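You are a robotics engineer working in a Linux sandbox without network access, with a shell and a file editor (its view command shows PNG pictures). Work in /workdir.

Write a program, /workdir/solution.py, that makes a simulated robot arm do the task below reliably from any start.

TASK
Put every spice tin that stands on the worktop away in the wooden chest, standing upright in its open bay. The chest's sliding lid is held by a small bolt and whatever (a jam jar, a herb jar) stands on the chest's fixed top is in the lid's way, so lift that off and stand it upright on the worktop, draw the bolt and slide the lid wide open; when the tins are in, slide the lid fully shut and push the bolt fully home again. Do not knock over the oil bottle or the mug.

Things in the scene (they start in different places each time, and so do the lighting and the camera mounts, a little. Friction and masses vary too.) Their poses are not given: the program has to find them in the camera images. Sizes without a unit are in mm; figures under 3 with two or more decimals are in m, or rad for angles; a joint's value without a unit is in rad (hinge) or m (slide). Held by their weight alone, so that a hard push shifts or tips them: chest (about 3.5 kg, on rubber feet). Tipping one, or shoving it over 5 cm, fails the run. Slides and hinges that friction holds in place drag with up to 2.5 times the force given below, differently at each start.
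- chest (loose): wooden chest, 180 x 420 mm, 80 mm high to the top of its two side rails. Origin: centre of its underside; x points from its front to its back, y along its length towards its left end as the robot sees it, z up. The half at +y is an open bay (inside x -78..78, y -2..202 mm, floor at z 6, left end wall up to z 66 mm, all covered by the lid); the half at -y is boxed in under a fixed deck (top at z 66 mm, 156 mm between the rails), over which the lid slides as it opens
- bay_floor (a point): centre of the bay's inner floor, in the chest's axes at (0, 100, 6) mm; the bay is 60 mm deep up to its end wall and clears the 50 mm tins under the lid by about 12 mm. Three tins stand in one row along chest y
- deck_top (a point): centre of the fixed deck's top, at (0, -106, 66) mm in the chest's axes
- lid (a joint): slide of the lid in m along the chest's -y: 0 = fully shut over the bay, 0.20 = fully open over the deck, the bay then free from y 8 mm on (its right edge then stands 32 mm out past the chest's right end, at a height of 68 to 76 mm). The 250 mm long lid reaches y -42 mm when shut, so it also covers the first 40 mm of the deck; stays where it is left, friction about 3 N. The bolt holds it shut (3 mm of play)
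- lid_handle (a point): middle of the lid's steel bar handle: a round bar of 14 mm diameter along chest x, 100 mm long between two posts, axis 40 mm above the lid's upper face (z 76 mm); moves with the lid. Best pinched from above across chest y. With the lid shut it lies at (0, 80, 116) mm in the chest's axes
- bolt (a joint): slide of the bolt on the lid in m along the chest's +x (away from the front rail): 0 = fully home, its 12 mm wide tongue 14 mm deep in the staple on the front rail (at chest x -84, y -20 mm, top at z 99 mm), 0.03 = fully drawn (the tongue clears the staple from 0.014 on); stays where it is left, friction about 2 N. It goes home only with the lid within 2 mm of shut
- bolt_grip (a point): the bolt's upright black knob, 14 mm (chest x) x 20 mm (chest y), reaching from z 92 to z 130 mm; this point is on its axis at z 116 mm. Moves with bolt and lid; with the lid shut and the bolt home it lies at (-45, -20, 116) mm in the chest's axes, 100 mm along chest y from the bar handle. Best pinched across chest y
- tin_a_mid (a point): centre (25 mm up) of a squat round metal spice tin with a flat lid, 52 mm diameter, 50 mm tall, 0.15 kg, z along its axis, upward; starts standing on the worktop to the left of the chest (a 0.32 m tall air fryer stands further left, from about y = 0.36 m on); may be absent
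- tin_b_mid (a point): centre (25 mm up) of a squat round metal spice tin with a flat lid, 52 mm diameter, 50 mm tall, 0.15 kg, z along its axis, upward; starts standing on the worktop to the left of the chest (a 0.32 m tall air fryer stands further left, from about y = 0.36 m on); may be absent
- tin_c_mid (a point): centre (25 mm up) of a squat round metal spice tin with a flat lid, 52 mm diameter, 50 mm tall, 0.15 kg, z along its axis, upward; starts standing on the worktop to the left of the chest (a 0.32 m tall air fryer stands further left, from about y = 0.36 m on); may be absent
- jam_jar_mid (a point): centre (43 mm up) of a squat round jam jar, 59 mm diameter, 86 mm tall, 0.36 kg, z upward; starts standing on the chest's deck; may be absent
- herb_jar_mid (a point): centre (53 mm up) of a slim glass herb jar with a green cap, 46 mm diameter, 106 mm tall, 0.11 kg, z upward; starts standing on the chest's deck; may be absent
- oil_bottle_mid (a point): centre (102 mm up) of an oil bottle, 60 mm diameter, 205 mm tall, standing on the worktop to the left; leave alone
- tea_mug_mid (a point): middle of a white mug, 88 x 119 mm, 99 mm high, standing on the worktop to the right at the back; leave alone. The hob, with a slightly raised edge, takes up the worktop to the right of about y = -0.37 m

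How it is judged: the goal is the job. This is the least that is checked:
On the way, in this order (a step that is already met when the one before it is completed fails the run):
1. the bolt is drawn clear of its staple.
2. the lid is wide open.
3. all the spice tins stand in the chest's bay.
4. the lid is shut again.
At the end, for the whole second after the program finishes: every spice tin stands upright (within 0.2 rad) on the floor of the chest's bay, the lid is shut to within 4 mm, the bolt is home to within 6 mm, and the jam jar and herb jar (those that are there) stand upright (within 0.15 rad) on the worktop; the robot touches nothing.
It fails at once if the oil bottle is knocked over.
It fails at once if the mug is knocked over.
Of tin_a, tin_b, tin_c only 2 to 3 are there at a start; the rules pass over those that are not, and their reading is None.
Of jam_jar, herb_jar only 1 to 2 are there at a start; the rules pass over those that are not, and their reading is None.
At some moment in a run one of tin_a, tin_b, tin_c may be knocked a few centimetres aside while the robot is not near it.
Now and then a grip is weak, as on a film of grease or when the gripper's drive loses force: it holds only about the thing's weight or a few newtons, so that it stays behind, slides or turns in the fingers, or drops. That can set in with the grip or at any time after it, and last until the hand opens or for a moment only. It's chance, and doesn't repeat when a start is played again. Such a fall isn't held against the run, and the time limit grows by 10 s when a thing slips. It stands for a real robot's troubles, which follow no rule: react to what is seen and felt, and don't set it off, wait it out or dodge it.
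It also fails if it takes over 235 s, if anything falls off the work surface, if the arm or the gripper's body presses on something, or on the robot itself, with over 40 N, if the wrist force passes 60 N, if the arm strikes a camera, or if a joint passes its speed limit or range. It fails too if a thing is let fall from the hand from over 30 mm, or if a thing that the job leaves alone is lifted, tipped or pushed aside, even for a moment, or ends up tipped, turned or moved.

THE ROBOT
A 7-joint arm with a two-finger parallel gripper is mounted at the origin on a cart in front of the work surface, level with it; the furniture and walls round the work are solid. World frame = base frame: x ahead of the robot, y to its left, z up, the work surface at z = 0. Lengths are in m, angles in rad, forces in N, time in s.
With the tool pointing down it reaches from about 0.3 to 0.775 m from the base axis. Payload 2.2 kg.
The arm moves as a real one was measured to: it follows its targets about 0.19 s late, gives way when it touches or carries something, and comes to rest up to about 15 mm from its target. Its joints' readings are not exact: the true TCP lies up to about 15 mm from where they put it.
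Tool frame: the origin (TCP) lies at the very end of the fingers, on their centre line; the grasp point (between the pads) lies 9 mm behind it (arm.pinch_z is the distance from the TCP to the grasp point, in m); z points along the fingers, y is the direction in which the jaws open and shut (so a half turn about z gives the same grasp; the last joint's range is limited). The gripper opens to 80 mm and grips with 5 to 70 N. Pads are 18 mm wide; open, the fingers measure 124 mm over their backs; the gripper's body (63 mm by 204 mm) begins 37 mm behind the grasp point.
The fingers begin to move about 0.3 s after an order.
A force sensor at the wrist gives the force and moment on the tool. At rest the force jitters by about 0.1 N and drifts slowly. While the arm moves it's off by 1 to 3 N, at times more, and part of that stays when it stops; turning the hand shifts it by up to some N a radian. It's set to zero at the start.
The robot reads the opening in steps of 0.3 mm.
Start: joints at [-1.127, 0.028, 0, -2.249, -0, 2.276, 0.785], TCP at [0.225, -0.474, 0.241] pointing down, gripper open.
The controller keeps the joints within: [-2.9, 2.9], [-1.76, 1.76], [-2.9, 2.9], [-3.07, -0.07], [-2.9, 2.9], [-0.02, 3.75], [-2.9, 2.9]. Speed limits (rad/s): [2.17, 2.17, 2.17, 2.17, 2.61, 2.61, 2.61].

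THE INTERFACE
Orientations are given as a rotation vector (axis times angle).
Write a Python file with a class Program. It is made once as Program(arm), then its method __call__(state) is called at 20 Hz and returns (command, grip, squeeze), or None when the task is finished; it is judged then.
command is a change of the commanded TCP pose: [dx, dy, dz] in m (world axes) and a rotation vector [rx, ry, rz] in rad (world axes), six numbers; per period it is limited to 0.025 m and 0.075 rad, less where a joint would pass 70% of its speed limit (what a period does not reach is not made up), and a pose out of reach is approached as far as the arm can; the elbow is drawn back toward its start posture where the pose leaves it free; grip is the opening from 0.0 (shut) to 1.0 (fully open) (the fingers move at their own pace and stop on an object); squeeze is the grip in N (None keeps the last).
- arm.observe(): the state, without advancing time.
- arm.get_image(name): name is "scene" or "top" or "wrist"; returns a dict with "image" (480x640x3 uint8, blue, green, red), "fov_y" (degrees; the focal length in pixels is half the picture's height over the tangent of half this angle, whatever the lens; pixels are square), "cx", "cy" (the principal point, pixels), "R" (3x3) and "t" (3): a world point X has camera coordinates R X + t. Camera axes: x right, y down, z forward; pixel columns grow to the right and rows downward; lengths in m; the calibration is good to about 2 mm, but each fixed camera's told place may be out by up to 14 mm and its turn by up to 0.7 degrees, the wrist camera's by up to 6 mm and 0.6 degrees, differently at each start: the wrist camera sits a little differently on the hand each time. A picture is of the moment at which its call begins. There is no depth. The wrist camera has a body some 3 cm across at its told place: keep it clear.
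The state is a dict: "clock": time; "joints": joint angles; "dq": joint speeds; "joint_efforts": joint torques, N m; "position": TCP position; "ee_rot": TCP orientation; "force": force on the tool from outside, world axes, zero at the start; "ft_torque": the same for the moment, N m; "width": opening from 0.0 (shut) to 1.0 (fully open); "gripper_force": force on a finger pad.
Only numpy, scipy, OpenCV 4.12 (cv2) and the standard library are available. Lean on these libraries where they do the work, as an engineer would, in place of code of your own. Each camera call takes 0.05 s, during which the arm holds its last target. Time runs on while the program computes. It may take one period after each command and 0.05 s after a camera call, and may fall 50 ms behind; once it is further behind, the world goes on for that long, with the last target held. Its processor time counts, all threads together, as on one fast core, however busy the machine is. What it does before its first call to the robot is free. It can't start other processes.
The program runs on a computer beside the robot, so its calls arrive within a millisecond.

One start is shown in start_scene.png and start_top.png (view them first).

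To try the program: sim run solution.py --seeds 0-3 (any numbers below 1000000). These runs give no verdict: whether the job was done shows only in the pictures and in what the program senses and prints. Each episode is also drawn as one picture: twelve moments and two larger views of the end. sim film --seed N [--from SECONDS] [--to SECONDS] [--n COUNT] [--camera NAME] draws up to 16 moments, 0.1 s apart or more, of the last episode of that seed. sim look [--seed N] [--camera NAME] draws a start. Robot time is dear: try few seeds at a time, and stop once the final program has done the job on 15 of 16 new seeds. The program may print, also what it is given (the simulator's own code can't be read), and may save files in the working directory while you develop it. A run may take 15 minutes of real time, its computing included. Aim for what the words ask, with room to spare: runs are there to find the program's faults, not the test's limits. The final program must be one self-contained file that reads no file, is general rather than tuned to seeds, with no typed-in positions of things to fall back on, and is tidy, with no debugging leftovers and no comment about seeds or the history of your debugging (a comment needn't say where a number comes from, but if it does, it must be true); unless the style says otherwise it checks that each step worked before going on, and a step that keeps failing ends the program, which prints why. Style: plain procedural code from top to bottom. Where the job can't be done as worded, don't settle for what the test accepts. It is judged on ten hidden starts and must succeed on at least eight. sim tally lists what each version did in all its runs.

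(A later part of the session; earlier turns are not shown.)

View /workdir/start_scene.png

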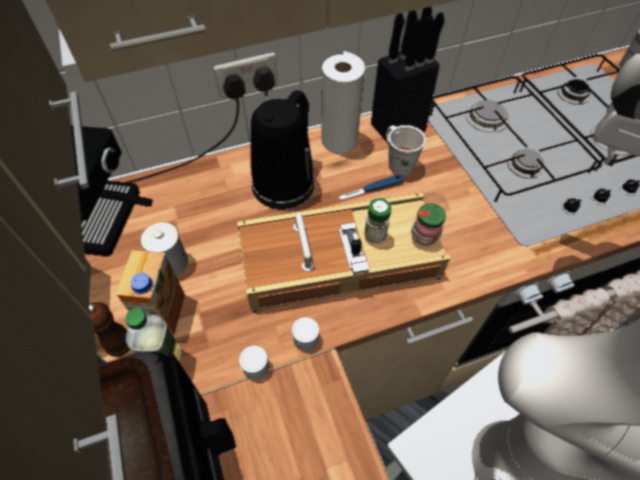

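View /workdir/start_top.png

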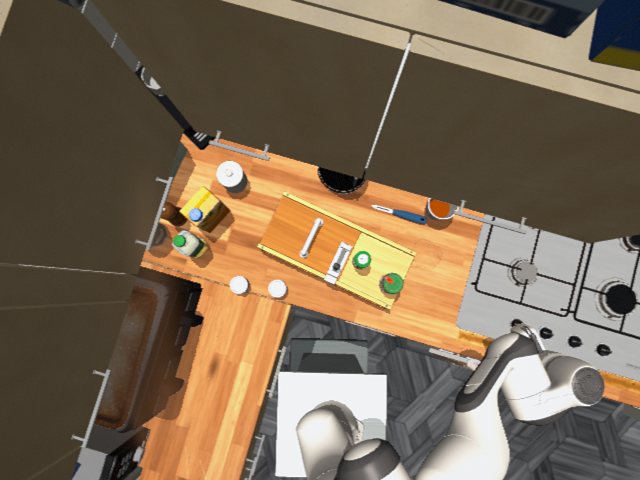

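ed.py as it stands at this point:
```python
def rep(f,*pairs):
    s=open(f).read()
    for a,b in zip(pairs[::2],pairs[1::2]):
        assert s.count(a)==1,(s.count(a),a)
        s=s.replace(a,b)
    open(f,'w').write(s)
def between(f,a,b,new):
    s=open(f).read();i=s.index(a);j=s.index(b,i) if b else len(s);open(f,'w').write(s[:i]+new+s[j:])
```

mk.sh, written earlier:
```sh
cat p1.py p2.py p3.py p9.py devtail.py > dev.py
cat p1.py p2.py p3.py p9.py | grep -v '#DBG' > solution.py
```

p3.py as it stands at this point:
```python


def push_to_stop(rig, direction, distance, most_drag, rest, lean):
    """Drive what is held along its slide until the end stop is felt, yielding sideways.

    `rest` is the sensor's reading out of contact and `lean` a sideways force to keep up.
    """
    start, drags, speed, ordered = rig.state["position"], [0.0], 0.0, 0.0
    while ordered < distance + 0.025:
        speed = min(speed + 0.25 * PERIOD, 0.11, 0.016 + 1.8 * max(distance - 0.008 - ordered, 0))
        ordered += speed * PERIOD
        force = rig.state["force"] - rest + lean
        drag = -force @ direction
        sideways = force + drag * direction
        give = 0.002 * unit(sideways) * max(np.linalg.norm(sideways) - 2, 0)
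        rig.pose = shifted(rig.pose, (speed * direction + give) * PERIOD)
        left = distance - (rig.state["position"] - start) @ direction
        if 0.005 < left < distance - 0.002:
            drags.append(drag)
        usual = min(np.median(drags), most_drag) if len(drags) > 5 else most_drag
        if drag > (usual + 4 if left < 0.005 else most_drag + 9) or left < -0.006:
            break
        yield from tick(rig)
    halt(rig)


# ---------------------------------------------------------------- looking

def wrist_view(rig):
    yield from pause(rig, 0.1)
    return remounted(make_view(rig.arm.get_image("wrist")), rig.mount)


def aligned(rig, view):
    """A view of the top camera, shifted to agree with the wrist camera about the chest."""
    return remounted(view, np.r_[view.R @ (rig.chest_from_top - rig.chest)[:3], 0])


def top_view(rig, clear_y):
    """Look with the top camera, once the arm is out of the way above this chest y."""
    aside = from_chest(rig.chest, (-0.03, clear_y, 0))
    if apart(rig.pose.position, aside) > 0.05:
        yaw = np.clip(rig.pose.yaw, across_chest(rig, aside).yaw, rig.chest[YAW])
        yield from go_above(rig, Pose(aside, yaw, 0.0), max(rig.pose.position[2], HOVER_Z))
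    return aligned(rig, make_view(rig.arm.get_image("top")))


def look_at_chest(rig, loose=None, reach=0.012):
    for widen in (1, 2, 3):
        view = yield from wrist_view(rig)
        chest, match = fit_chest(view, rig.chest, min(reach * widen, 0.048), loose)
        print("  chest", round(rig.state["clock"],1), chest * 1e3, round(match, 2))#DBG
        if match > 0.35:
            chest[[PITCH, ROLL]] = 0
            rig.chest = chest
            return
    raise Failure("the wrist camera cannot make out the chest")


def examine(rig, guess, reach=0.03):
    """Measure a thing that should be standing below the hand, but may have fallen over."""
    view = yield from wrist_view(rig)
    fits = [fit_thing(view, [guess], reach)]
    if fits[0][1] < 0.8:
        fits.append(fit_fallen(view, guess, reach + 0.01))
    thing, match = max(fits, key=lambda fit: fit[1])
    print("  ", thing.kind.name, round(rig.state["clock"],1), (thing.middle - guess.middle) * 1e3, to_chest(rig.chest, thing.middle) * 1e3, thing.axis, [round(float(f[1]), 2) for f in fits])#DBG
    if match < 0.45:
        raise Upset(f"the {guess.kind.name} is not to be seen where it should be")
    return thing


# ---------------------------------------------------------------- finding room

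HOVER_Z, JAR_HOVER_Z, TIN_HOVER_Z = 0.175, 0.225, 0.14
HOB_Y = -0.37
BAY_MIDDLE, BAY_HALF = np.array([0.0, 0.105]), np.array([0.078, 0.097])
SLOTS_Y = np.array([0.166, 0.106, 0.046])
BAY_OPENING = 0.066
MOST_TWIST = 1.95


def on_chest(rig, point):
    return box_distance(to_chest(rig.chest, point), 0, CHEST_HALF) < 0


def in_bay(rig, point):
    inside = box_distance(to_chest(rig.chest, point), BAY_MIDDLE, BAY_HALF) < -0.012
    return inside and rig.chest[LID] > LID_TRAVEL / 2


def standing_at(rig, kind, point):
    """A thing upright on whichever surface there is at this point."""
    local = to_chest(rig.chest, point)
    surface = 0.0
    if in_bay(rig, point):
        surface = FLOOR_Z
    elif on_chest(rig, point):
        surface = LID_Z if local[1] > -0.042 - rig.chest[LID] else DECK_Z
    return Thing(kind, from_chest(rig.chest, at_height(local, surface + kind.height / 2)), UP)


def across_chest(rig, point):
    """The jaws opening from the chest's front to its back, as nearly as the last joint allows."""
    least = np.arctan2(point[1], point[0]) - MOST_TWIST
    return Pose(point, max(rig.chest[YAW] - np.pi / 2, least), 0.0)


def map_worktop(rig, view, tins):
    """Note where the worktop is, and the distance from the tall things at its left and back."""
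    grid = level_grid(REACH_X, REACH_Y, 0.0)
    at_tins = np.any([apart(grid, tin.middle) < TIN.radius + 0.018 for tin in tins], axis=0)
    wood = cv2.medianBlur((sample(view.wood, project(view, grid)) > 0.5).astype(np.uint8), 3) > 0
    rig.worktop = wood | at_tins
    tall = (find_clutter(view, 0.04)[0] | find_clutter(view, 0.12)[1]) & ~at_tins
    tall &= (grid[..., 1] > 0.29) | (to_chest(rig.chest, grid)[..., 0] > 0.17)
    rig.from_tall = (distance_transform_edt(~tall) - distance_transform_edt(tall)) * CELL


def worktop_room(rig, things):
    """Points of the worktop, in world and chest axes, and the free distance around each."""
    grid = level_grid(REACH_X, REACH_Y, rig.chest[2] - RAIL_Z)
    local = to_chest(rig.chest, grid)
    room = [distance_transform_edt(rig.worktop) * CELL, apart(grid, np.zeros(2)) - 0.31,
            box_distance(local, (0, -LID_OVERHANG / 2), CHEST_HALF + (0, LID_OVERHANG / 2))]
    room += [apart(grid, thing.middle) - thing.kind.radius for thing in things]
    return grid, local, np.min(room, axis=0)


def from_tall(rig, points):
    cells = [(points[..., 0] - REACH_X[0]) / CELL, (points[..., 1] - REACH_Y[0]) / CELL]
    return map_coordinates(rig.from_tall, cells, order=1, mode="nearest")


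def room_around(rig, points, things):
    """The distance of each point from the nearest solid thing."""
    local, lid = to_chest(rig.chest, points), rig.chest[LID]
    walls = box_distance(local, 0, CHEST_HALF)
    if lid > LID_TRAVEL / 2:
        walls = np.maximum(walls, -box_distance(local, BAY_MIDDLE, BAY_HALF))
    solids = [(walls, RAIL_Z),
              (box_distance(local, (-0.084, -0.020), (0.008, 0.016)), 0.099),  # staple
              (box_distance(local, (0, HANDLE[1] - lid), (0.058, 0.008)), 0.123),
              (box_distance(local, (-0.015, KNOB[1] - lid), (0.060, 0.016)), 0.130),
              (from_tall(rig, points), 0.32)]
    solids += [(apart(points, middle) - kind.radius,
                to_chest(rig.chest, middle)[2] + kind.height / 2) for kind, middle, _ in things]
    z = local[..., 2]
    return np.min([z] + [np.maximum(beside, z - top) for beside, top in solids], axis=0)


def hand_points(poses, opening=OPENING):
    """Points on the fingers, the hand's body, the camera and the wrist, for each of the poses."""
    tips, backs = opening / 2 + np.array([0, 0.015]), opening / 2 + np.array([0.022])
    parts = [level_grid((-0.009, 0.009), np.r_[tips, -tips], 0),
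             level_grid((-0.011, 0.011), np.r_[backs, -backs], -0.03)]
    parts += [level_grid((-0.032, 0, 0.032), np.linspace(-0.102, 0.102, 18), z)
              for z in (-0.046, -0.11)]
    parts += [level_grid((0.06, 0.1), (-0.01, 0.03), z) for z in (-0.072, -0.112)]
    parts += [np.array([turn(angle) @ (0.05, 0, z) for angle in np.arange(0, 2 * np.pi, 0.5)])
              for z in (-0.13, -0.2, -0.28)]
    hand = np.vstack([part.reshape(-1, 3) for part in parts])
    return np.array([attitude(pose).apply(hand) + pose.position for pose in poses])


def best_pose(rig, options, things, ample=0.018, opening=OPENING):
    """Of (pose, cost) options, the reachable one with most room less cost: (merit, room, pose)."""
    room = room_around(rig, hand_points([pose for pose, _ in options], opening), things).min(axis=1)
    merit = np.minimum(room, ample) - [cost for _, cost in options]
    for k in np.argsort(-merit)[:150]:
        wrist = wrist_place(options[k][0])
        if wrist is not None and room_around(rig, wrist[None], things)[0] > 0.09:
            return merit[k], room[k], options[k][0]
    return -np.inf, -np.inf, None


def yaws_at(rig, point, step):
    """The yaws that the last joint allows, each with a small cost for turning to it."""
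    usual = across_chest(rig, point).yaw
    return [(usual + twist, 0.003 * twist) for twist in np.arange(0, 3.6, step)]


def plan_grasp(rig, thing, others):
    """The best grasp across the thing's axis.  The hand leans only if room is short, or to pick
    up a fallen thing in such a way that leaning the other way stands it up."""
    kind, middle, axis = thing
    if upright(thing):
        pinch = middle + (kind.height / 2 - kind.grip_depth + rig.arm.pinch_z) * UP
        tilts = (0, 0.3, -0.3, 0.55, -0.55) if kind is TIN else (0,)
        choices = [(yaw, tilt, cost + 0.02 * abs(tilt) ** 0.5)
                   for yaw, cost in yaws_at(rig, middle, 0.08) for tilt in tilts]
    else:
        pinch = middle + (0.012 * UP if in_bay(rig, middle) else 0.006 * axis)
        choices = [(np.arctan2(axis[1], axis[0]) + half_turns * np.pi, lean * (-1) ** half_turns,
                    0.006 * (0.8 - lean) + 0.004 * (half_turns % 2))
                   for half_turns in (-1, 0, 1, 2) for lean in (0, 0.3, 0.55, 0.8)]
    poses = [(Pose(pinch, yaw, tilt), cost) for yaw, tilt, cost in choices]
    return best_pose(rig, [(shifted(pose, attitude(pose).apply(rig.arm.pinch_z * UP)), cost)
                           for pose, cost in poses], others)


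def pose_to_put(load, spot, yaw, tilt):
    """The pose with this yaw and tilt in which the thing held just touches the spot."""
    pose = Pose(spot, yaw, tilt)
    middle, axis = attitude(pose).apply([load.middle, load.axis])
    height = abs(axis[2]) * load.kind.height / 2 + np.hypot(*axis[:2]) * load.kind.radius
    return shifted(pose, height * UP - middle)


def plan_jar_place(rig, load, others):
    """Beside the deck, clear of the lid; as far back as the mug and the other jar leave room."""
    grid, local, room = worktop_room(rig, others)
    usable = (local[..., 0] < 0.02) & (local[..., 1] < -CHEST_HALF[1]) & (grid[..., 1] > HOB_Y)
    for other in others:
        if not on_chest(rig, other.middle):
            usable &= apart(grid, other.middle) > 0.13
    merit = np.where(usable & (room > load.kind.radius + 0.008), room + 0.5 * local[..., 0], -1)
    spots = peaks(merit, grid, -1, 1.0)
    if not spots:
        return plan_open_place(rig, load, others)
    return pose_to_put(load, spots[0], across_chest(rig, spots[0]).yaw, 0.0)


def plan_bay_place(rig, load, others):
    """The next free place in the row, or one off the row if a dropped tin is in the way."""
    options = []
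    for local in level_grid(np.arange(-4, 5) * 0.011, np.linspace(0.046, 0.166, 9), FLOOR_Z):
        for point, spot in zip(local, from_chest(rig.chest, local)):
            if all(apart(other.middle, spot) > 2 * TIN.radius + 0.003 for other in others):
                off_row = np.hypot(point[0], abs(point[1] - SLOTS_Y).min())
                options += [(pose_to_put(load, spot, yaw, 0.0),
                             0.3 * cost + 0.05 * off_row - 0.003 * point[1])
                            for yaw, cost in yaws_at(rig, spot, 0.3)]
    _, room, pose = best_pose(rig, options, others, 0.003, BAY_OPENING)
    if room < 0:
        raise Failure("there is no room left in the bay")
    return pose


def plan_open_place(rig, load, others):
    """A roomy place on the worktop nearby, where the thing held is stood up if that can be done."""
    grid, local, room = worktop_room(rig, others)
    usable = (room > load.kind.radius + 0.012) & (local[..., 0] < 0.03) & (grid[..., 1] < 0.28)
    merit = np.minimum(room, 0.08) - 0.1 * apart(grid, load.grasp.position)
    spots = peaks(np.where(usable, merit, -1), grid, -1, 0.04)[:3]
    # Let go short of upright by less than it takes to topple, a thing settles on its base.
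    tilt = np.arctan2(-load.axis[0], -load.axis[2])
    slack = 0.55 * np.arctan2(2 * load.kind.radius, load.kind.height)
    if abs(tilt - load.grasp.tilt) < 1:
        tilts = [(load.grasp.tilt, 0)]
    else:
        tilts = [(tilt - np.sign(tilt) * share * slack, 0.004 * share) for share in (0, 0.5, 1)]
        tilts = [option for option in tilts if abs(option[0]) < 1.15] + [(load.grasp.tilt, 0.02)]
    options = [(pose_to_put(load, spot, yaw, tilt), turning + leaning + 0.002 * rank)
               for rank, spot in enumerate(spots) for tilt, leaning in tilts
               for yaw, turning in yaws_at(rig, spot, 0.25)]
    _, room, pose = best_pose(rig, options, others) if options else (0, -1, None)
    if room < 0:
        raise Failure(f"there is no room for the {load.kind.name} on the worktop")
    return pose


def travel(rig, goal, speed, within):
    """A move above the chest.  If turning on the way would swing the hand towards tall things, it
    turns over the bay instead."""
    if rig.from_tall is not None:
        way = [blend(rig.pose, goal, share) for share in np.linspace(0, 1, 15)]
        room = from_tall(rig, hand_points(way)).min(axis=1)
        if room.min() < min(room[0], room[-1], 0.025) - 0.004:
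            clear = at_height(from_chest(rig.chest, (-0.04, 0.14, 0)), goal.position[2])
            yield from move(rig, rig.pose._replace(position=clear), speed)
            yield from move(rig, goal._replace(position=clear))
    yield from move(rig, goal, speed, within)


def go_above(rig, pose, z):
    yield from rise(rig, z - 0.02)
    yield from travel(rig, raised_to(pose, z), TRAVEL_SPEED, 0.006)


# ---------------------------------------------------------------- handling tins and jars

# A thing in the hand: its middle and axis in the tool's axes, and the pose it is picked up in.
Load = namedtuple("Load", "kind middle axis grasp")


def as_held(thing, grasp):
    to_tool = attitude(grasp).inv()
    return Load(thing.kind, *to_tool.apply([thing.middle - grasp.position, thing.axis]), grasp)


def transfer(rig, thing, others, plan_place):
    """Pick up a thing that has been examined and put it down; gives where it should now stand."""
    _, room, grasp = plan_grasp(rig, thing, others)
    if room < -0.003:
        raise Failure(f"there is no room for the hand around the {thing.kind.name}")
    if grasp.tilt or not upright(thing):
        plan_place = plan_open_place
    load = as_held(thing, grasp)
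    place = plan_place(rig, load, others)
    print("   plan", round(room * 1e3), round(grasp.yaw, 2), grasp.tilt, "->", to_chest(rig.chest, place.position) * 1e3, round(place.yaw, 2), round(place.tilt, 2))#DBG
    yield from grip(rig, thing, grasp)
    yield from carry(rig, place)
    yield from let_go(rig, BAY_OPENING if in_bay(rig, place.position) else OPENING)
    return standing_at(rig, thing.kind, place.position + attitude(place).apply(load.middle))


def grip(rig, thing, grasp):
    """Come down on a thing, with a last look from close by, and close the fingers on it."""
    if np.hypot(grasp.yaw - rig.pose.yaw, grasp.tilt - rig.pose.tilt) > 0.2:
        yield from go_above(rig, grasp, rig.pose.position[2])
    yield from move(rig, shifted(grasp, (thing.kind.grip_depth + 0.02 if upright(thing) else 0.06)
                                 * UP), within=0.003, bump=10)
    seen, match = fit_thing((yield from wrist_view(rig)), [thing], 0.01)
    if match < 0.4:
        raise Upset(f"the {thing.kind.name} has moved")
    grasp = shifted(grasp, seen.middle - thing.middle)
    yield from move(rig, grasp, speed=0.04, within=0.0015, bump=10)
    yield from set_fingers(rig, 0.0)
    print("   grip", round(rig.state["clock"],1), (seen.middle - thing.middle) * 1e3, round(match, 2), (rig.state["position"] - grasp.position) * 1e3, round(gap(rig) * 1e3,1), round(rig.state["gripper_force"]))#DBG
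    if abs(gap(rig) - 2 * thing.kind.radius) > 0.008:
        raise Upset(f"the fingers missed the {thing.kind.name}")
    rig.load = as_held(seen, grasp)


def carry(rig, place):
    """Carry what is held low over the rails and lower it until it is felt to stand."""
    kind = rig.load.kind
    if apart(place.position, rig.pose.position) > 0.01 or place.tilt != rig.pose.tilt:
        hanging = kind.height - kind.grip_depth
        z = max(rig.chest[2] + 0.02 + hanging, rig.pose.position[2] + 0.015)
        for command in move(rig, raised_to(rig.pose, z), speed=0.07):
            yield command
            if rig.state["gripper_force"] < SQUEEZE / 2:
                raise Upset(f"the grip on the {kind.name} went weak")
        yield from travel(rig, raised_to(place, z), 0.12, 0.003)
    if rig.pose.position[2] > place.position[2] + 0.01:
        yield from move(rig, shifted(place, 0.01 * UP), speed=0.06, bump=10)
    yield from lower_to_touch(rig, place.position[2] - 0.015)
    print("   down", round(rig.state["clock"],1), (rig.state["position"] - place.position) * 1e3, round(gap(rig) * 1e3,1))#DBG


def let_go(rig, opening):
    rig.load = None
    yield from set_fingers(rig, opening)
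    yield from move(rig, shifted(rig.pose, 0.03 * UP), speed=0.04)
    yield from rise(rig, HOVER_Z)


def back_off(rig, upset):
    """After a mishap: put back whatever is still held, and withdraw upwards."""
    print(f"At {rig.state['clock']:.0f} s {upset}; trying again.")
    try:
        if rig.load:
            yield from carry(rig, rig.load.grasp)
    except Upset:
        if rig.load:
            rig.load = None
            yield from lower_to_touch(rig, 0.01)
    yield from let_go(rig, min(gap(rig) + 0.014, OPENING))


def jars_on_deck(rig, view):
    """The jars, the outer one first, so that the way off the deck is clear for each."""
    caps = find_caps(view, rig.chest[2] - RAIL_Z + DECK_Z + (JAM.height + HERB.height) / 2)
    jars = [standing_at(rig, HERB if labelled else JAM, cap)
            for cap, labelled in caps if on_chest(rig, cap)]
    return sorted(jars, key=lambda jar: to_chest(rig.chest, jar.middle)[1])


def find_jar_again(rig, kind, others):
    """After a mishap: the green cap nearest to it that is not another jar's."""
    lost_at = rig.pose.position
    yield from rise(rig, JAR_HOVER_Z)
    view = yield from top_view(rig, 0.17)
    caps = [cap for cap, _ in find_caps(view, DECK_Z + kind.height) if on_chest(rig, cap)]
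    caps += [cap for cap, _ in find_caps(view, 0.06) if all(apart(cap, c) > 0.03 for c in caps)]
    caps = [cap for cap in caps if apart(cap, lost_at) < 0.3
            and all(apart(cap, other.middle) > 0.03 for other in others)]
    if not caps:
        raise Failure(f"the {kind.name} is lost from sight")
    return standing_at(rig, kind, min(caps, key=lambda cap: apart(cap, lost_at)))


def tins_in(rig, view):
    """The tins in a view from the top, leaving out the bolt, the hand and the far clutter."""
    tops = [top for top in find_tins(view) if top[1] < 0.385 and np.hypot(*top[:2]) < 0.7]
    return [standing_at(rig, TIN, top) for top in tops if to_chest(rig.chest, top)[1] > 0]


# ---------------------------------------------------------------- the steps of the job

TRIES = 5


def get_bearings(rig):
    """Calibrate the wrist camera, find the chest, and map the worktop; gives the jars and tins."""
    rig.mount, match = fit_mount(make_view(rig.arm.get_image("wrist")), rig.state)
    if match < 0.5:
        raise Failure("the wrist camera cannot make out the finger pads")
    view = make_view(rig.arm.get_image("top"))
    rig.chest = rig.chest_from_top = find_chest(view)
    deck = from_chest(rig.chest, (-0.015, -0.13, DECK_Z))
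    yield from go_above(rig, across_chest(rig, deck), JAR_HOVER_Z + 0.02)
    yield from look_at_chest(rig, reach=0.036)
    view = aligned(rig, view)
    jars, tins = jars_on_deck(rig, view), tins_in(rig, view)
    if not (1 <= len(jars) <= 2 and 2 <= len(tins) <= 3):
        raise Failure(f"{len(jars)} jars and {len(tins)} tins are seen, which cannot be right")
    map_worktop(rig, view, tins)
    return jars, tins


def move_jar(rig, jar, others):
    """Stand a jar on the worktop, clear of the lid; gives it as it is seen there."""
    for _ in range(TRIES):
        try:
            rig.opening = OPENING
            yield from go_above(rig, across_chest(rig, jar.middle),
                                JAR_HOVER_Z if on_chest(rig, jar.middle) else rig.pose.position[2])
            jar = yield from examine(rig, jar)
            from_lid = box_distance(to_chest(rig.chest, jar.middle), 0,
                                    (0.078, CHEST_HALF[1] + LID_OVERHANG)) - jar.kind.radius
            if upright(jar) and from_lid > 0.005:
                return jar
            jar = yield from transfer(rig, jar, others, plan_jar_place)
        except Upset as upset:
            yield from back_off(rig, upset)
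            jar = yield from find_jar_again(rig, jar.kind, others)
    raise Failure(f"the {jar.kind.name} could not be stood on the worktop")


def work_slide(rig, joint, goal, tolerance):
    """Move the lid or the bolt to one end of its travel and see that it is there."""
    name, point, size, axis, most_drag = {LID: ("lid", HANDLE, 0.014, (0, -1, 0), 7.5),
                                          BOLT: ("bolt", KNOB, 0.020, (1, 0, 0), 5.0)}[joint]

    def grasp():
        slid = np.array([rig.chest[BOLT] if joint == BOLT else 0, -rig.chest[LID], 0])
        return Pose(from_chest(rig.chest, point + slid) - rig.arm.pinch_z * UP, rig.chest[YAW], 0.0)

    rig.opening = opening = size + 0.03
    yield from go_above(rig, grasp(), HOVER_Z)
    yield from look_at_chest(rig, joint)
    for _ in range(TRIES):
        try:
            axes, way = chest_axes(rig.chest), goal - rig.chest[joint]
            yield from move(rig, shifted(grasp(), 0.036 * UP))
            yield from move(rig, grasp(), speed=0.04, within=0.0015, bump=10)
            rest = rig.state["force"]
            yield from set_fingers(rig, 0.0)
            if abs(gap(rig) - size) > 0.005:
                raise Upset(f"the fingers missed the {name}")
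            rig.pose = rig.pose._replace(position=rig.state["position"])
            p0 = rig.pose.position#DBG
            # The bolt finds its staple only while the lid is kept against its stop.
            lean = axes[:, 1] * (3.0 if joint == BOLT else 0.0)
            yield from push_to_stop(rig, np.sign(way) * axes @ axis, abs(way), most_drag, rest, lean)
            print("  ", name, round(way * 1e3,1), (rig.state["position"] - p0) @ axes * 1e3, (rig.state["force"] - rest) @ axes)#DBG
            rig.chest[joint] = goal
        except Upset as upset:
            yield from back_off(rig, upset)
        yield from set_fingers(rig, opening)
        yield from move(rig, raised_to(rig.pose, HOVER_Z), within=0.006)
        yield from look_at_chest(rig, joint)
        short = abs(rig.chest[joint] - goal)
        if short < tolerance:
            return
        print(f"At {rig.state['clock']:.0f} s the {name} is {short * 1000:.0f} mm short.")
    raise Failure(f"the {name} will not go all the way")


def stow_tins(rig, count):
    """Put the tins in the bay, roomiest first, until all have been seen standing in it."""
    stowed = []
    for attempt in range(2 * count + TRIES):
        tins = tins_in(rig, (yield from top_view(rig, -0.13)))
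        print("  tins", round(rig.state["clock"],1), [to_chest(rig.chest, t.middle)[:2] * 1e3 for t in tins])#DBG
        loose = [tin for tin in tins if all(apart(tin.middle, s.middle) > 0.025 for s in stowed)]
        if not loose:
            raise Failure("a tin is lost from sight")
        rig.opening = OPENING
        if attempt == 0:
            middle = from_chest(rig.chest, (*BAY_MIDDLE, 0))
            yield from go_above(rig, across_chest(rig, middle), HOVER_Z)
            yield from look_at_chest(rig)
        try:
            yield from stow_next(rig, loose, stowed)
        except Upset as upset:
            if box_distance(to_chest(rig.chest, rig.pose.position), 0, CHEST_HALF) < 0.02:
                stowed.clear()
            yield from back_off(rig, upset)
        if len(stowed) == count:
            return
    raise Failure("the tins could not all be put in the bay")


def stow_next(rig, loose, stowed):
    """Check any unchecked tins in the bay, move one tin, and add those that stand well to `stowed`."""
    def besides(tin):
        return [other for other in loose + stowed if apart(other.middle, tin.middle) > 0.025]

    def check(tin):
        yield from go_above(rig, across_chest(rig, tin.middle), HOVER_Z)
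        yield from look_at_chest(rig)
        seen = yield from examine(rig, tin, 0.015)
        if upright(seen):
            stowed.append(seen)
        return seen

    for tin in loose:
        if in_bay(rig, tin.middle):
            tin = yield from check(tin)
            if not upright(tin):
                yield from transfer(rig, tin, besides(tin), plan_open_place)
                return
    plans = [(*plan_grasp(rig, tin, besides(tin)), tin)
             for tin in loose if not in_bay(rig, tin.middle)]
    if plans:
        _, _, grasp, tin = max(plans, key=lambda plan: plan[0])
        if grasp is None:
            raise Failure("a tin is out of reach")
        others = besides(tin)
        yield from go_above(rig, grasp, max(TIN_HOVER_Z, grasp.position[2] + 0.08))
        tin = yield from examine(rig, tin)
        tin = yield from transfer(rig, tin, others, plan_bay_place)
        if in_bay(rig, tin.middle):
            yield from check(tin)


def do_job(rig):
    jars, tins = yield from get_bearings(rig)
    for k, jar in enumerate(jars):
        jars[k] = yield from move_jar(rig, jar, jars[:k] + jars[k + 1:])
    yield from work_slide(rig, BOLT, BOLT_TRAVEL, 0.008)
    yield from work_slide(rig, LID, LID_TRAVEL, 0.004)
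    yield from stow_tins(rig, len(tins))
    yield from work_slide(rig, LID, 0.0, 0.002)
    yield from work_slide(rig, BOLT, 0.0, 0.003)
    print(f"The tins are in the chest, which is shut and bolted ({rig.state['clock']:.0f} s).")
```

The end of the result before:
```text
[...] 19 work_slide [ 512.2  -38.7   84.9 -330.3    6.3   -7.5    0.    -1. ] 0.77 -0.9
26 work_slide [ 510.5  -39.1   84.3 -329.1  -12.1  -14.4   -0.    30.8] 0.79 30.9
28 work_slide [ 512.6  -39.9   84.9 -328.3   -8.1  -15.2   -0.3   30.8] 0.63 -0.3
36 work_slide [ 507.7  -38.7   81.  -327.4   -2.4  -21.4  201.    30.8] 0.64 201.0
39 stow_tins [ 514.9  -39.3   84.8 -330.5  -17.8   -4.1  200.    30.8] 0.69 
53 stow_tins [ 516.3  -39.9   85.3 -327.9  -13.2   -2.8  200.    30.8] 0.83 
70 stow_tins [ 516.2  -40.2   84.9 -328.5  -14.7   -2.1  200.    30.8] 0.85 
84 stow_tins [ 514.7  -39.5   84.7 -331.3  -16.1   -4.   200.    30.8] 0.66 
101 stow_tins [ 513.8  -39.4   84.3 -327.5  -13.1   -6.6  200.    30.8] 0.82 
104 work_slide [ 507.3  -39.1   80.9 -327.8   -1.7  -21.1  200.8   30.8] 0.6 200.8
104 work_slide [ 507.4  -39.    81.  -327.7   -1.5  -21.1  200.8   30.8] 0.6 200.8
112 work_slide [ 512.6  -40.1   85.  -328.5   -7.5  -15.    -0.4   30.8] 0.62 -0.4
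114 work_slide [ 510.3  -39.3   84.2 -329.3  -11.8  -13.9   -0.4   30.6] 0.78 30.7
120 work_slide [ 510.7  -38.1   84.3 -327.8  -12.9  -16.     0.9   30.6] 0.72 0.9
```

```bash
cd /workdir; python3 - <<'E'
from ed import *
rep('p3.py','''            rig.pose = rig.pose._replace(position=rig.state["position"])
            p0 = rig.pose.position#DBG
''','''            start = rig.state["position"]
            rig.pose = rig.pose._replace(position=start)
''','- p0) @','- start) @','''            rig.chest[joint] = goal
''','''            rig.chest[joint] += (rig.state["position"] - start) @ axes @ axis
''')
E
sh mk.sh; sim run dev.py --seeds 5-12 > o.txt; grep -E "^seed.*(ran|stop)|peaks|At |Giving|The tins|log |Trace|Error|plan (-|[0-9] )" o.txt
```

```text
seed 5: ran (121.42 s, 0.77 s of it while the program computed)
  peaks (forces smoothed over 0.04 s; joint_speed as a share of its limit): {'wrist_N': 11.53, 'joint_speed': 0.66}
       plan 3 -1.47 0 -> [ 0. 46. 40.] -1.92 0.0
    The tins are in the chest, which is shut and bolted (120 s).
    log 606901
seed 6: ran (152.59 s, 0.74 s of it while the program computed)
  peaks (forces smoothed over 0.04 s; joint_speed as a share of its limit): {'wrist_N': 11.38, 'joint_speed': 0.66}
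    At 11 s the hand bumped into something; trying again.
    At 26 s the hand bumped into something; trying again.
    The tins are in the chest, which is shut and bolted (151 s).
    log 228731
seed 7: ran (122.97 s, 0.77 s of it while the program computed)
  peaks (forces smoothed over 0.04 s; joint_speed as a share of its limit): {'wrist_N': 9.89, 'joint_speed': 0.66}
    The tins are in the chest, which is shut and bolted (122 s).
    log 312494
seed 8: ran (97.43 s, 0.83 s of it while the program computed)
  peaks (forces smoothed over 0.04 s; joint_speed as a share of its limit): {'wrist_N': 12.29, 'joint_speed': 0.71}
    Giving up at 96 s: there is no room for the hand around the tin
    log 510554
seed 9: ran (149.42 s, 1.47 s of it while the program computed)
  peaks (forces smoothed over 0.04 s; joint_speed as a share of its limit): {'wrist_N': 11.38, 'joint_speed': 0.66}
    At 6 s the jam jar has moved; trying again.
    At 52 s the grip on the tin went weak; trying again.
       plan 7 -1.34 0.3 -> [-194.8  242.6   34.4] -1.37 0.3
    The tins are in the chest, which is shut and bolted (148 s).
    log 666794
seed 10: ran (107.32 s, 0.68 s of it while the program computed)
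  peaks (forces smoothed over 0.04 s; joint_speed as a share of its limit): {'wrist_N': 10.56, 'joint_speed': 0.66}
       plan 6 -1.5 0 -> [ 0. 46. 40.] -1.93 0.0
    The tins are in the chest, which is shut and bolted (106 s).
    log 502117
seed 11: ran (85.98 s, 0.53 s of it while the program computed)
  peaks (forces smoothed over 0.04 s; joint_speed as a share of its limit): {'wrist_N': 12.65, 'joint_speed': 0.66}
    At 59 s the grip on the tin went weak; trying again.
    Giving up at 85 s: there is no room for the hand around the tin
    log 463969
seed 12: ran (90.93 s, 0.48 s of it while the program computed)
  peaks (forces smoothed over 0.04 s; joint_speed as a share of its limit): {'wrist_N': 12.17, 'joint_speed': 0.66}
    The tins are in the chest, which is shut and bolted (90 s).
    log 405955
```

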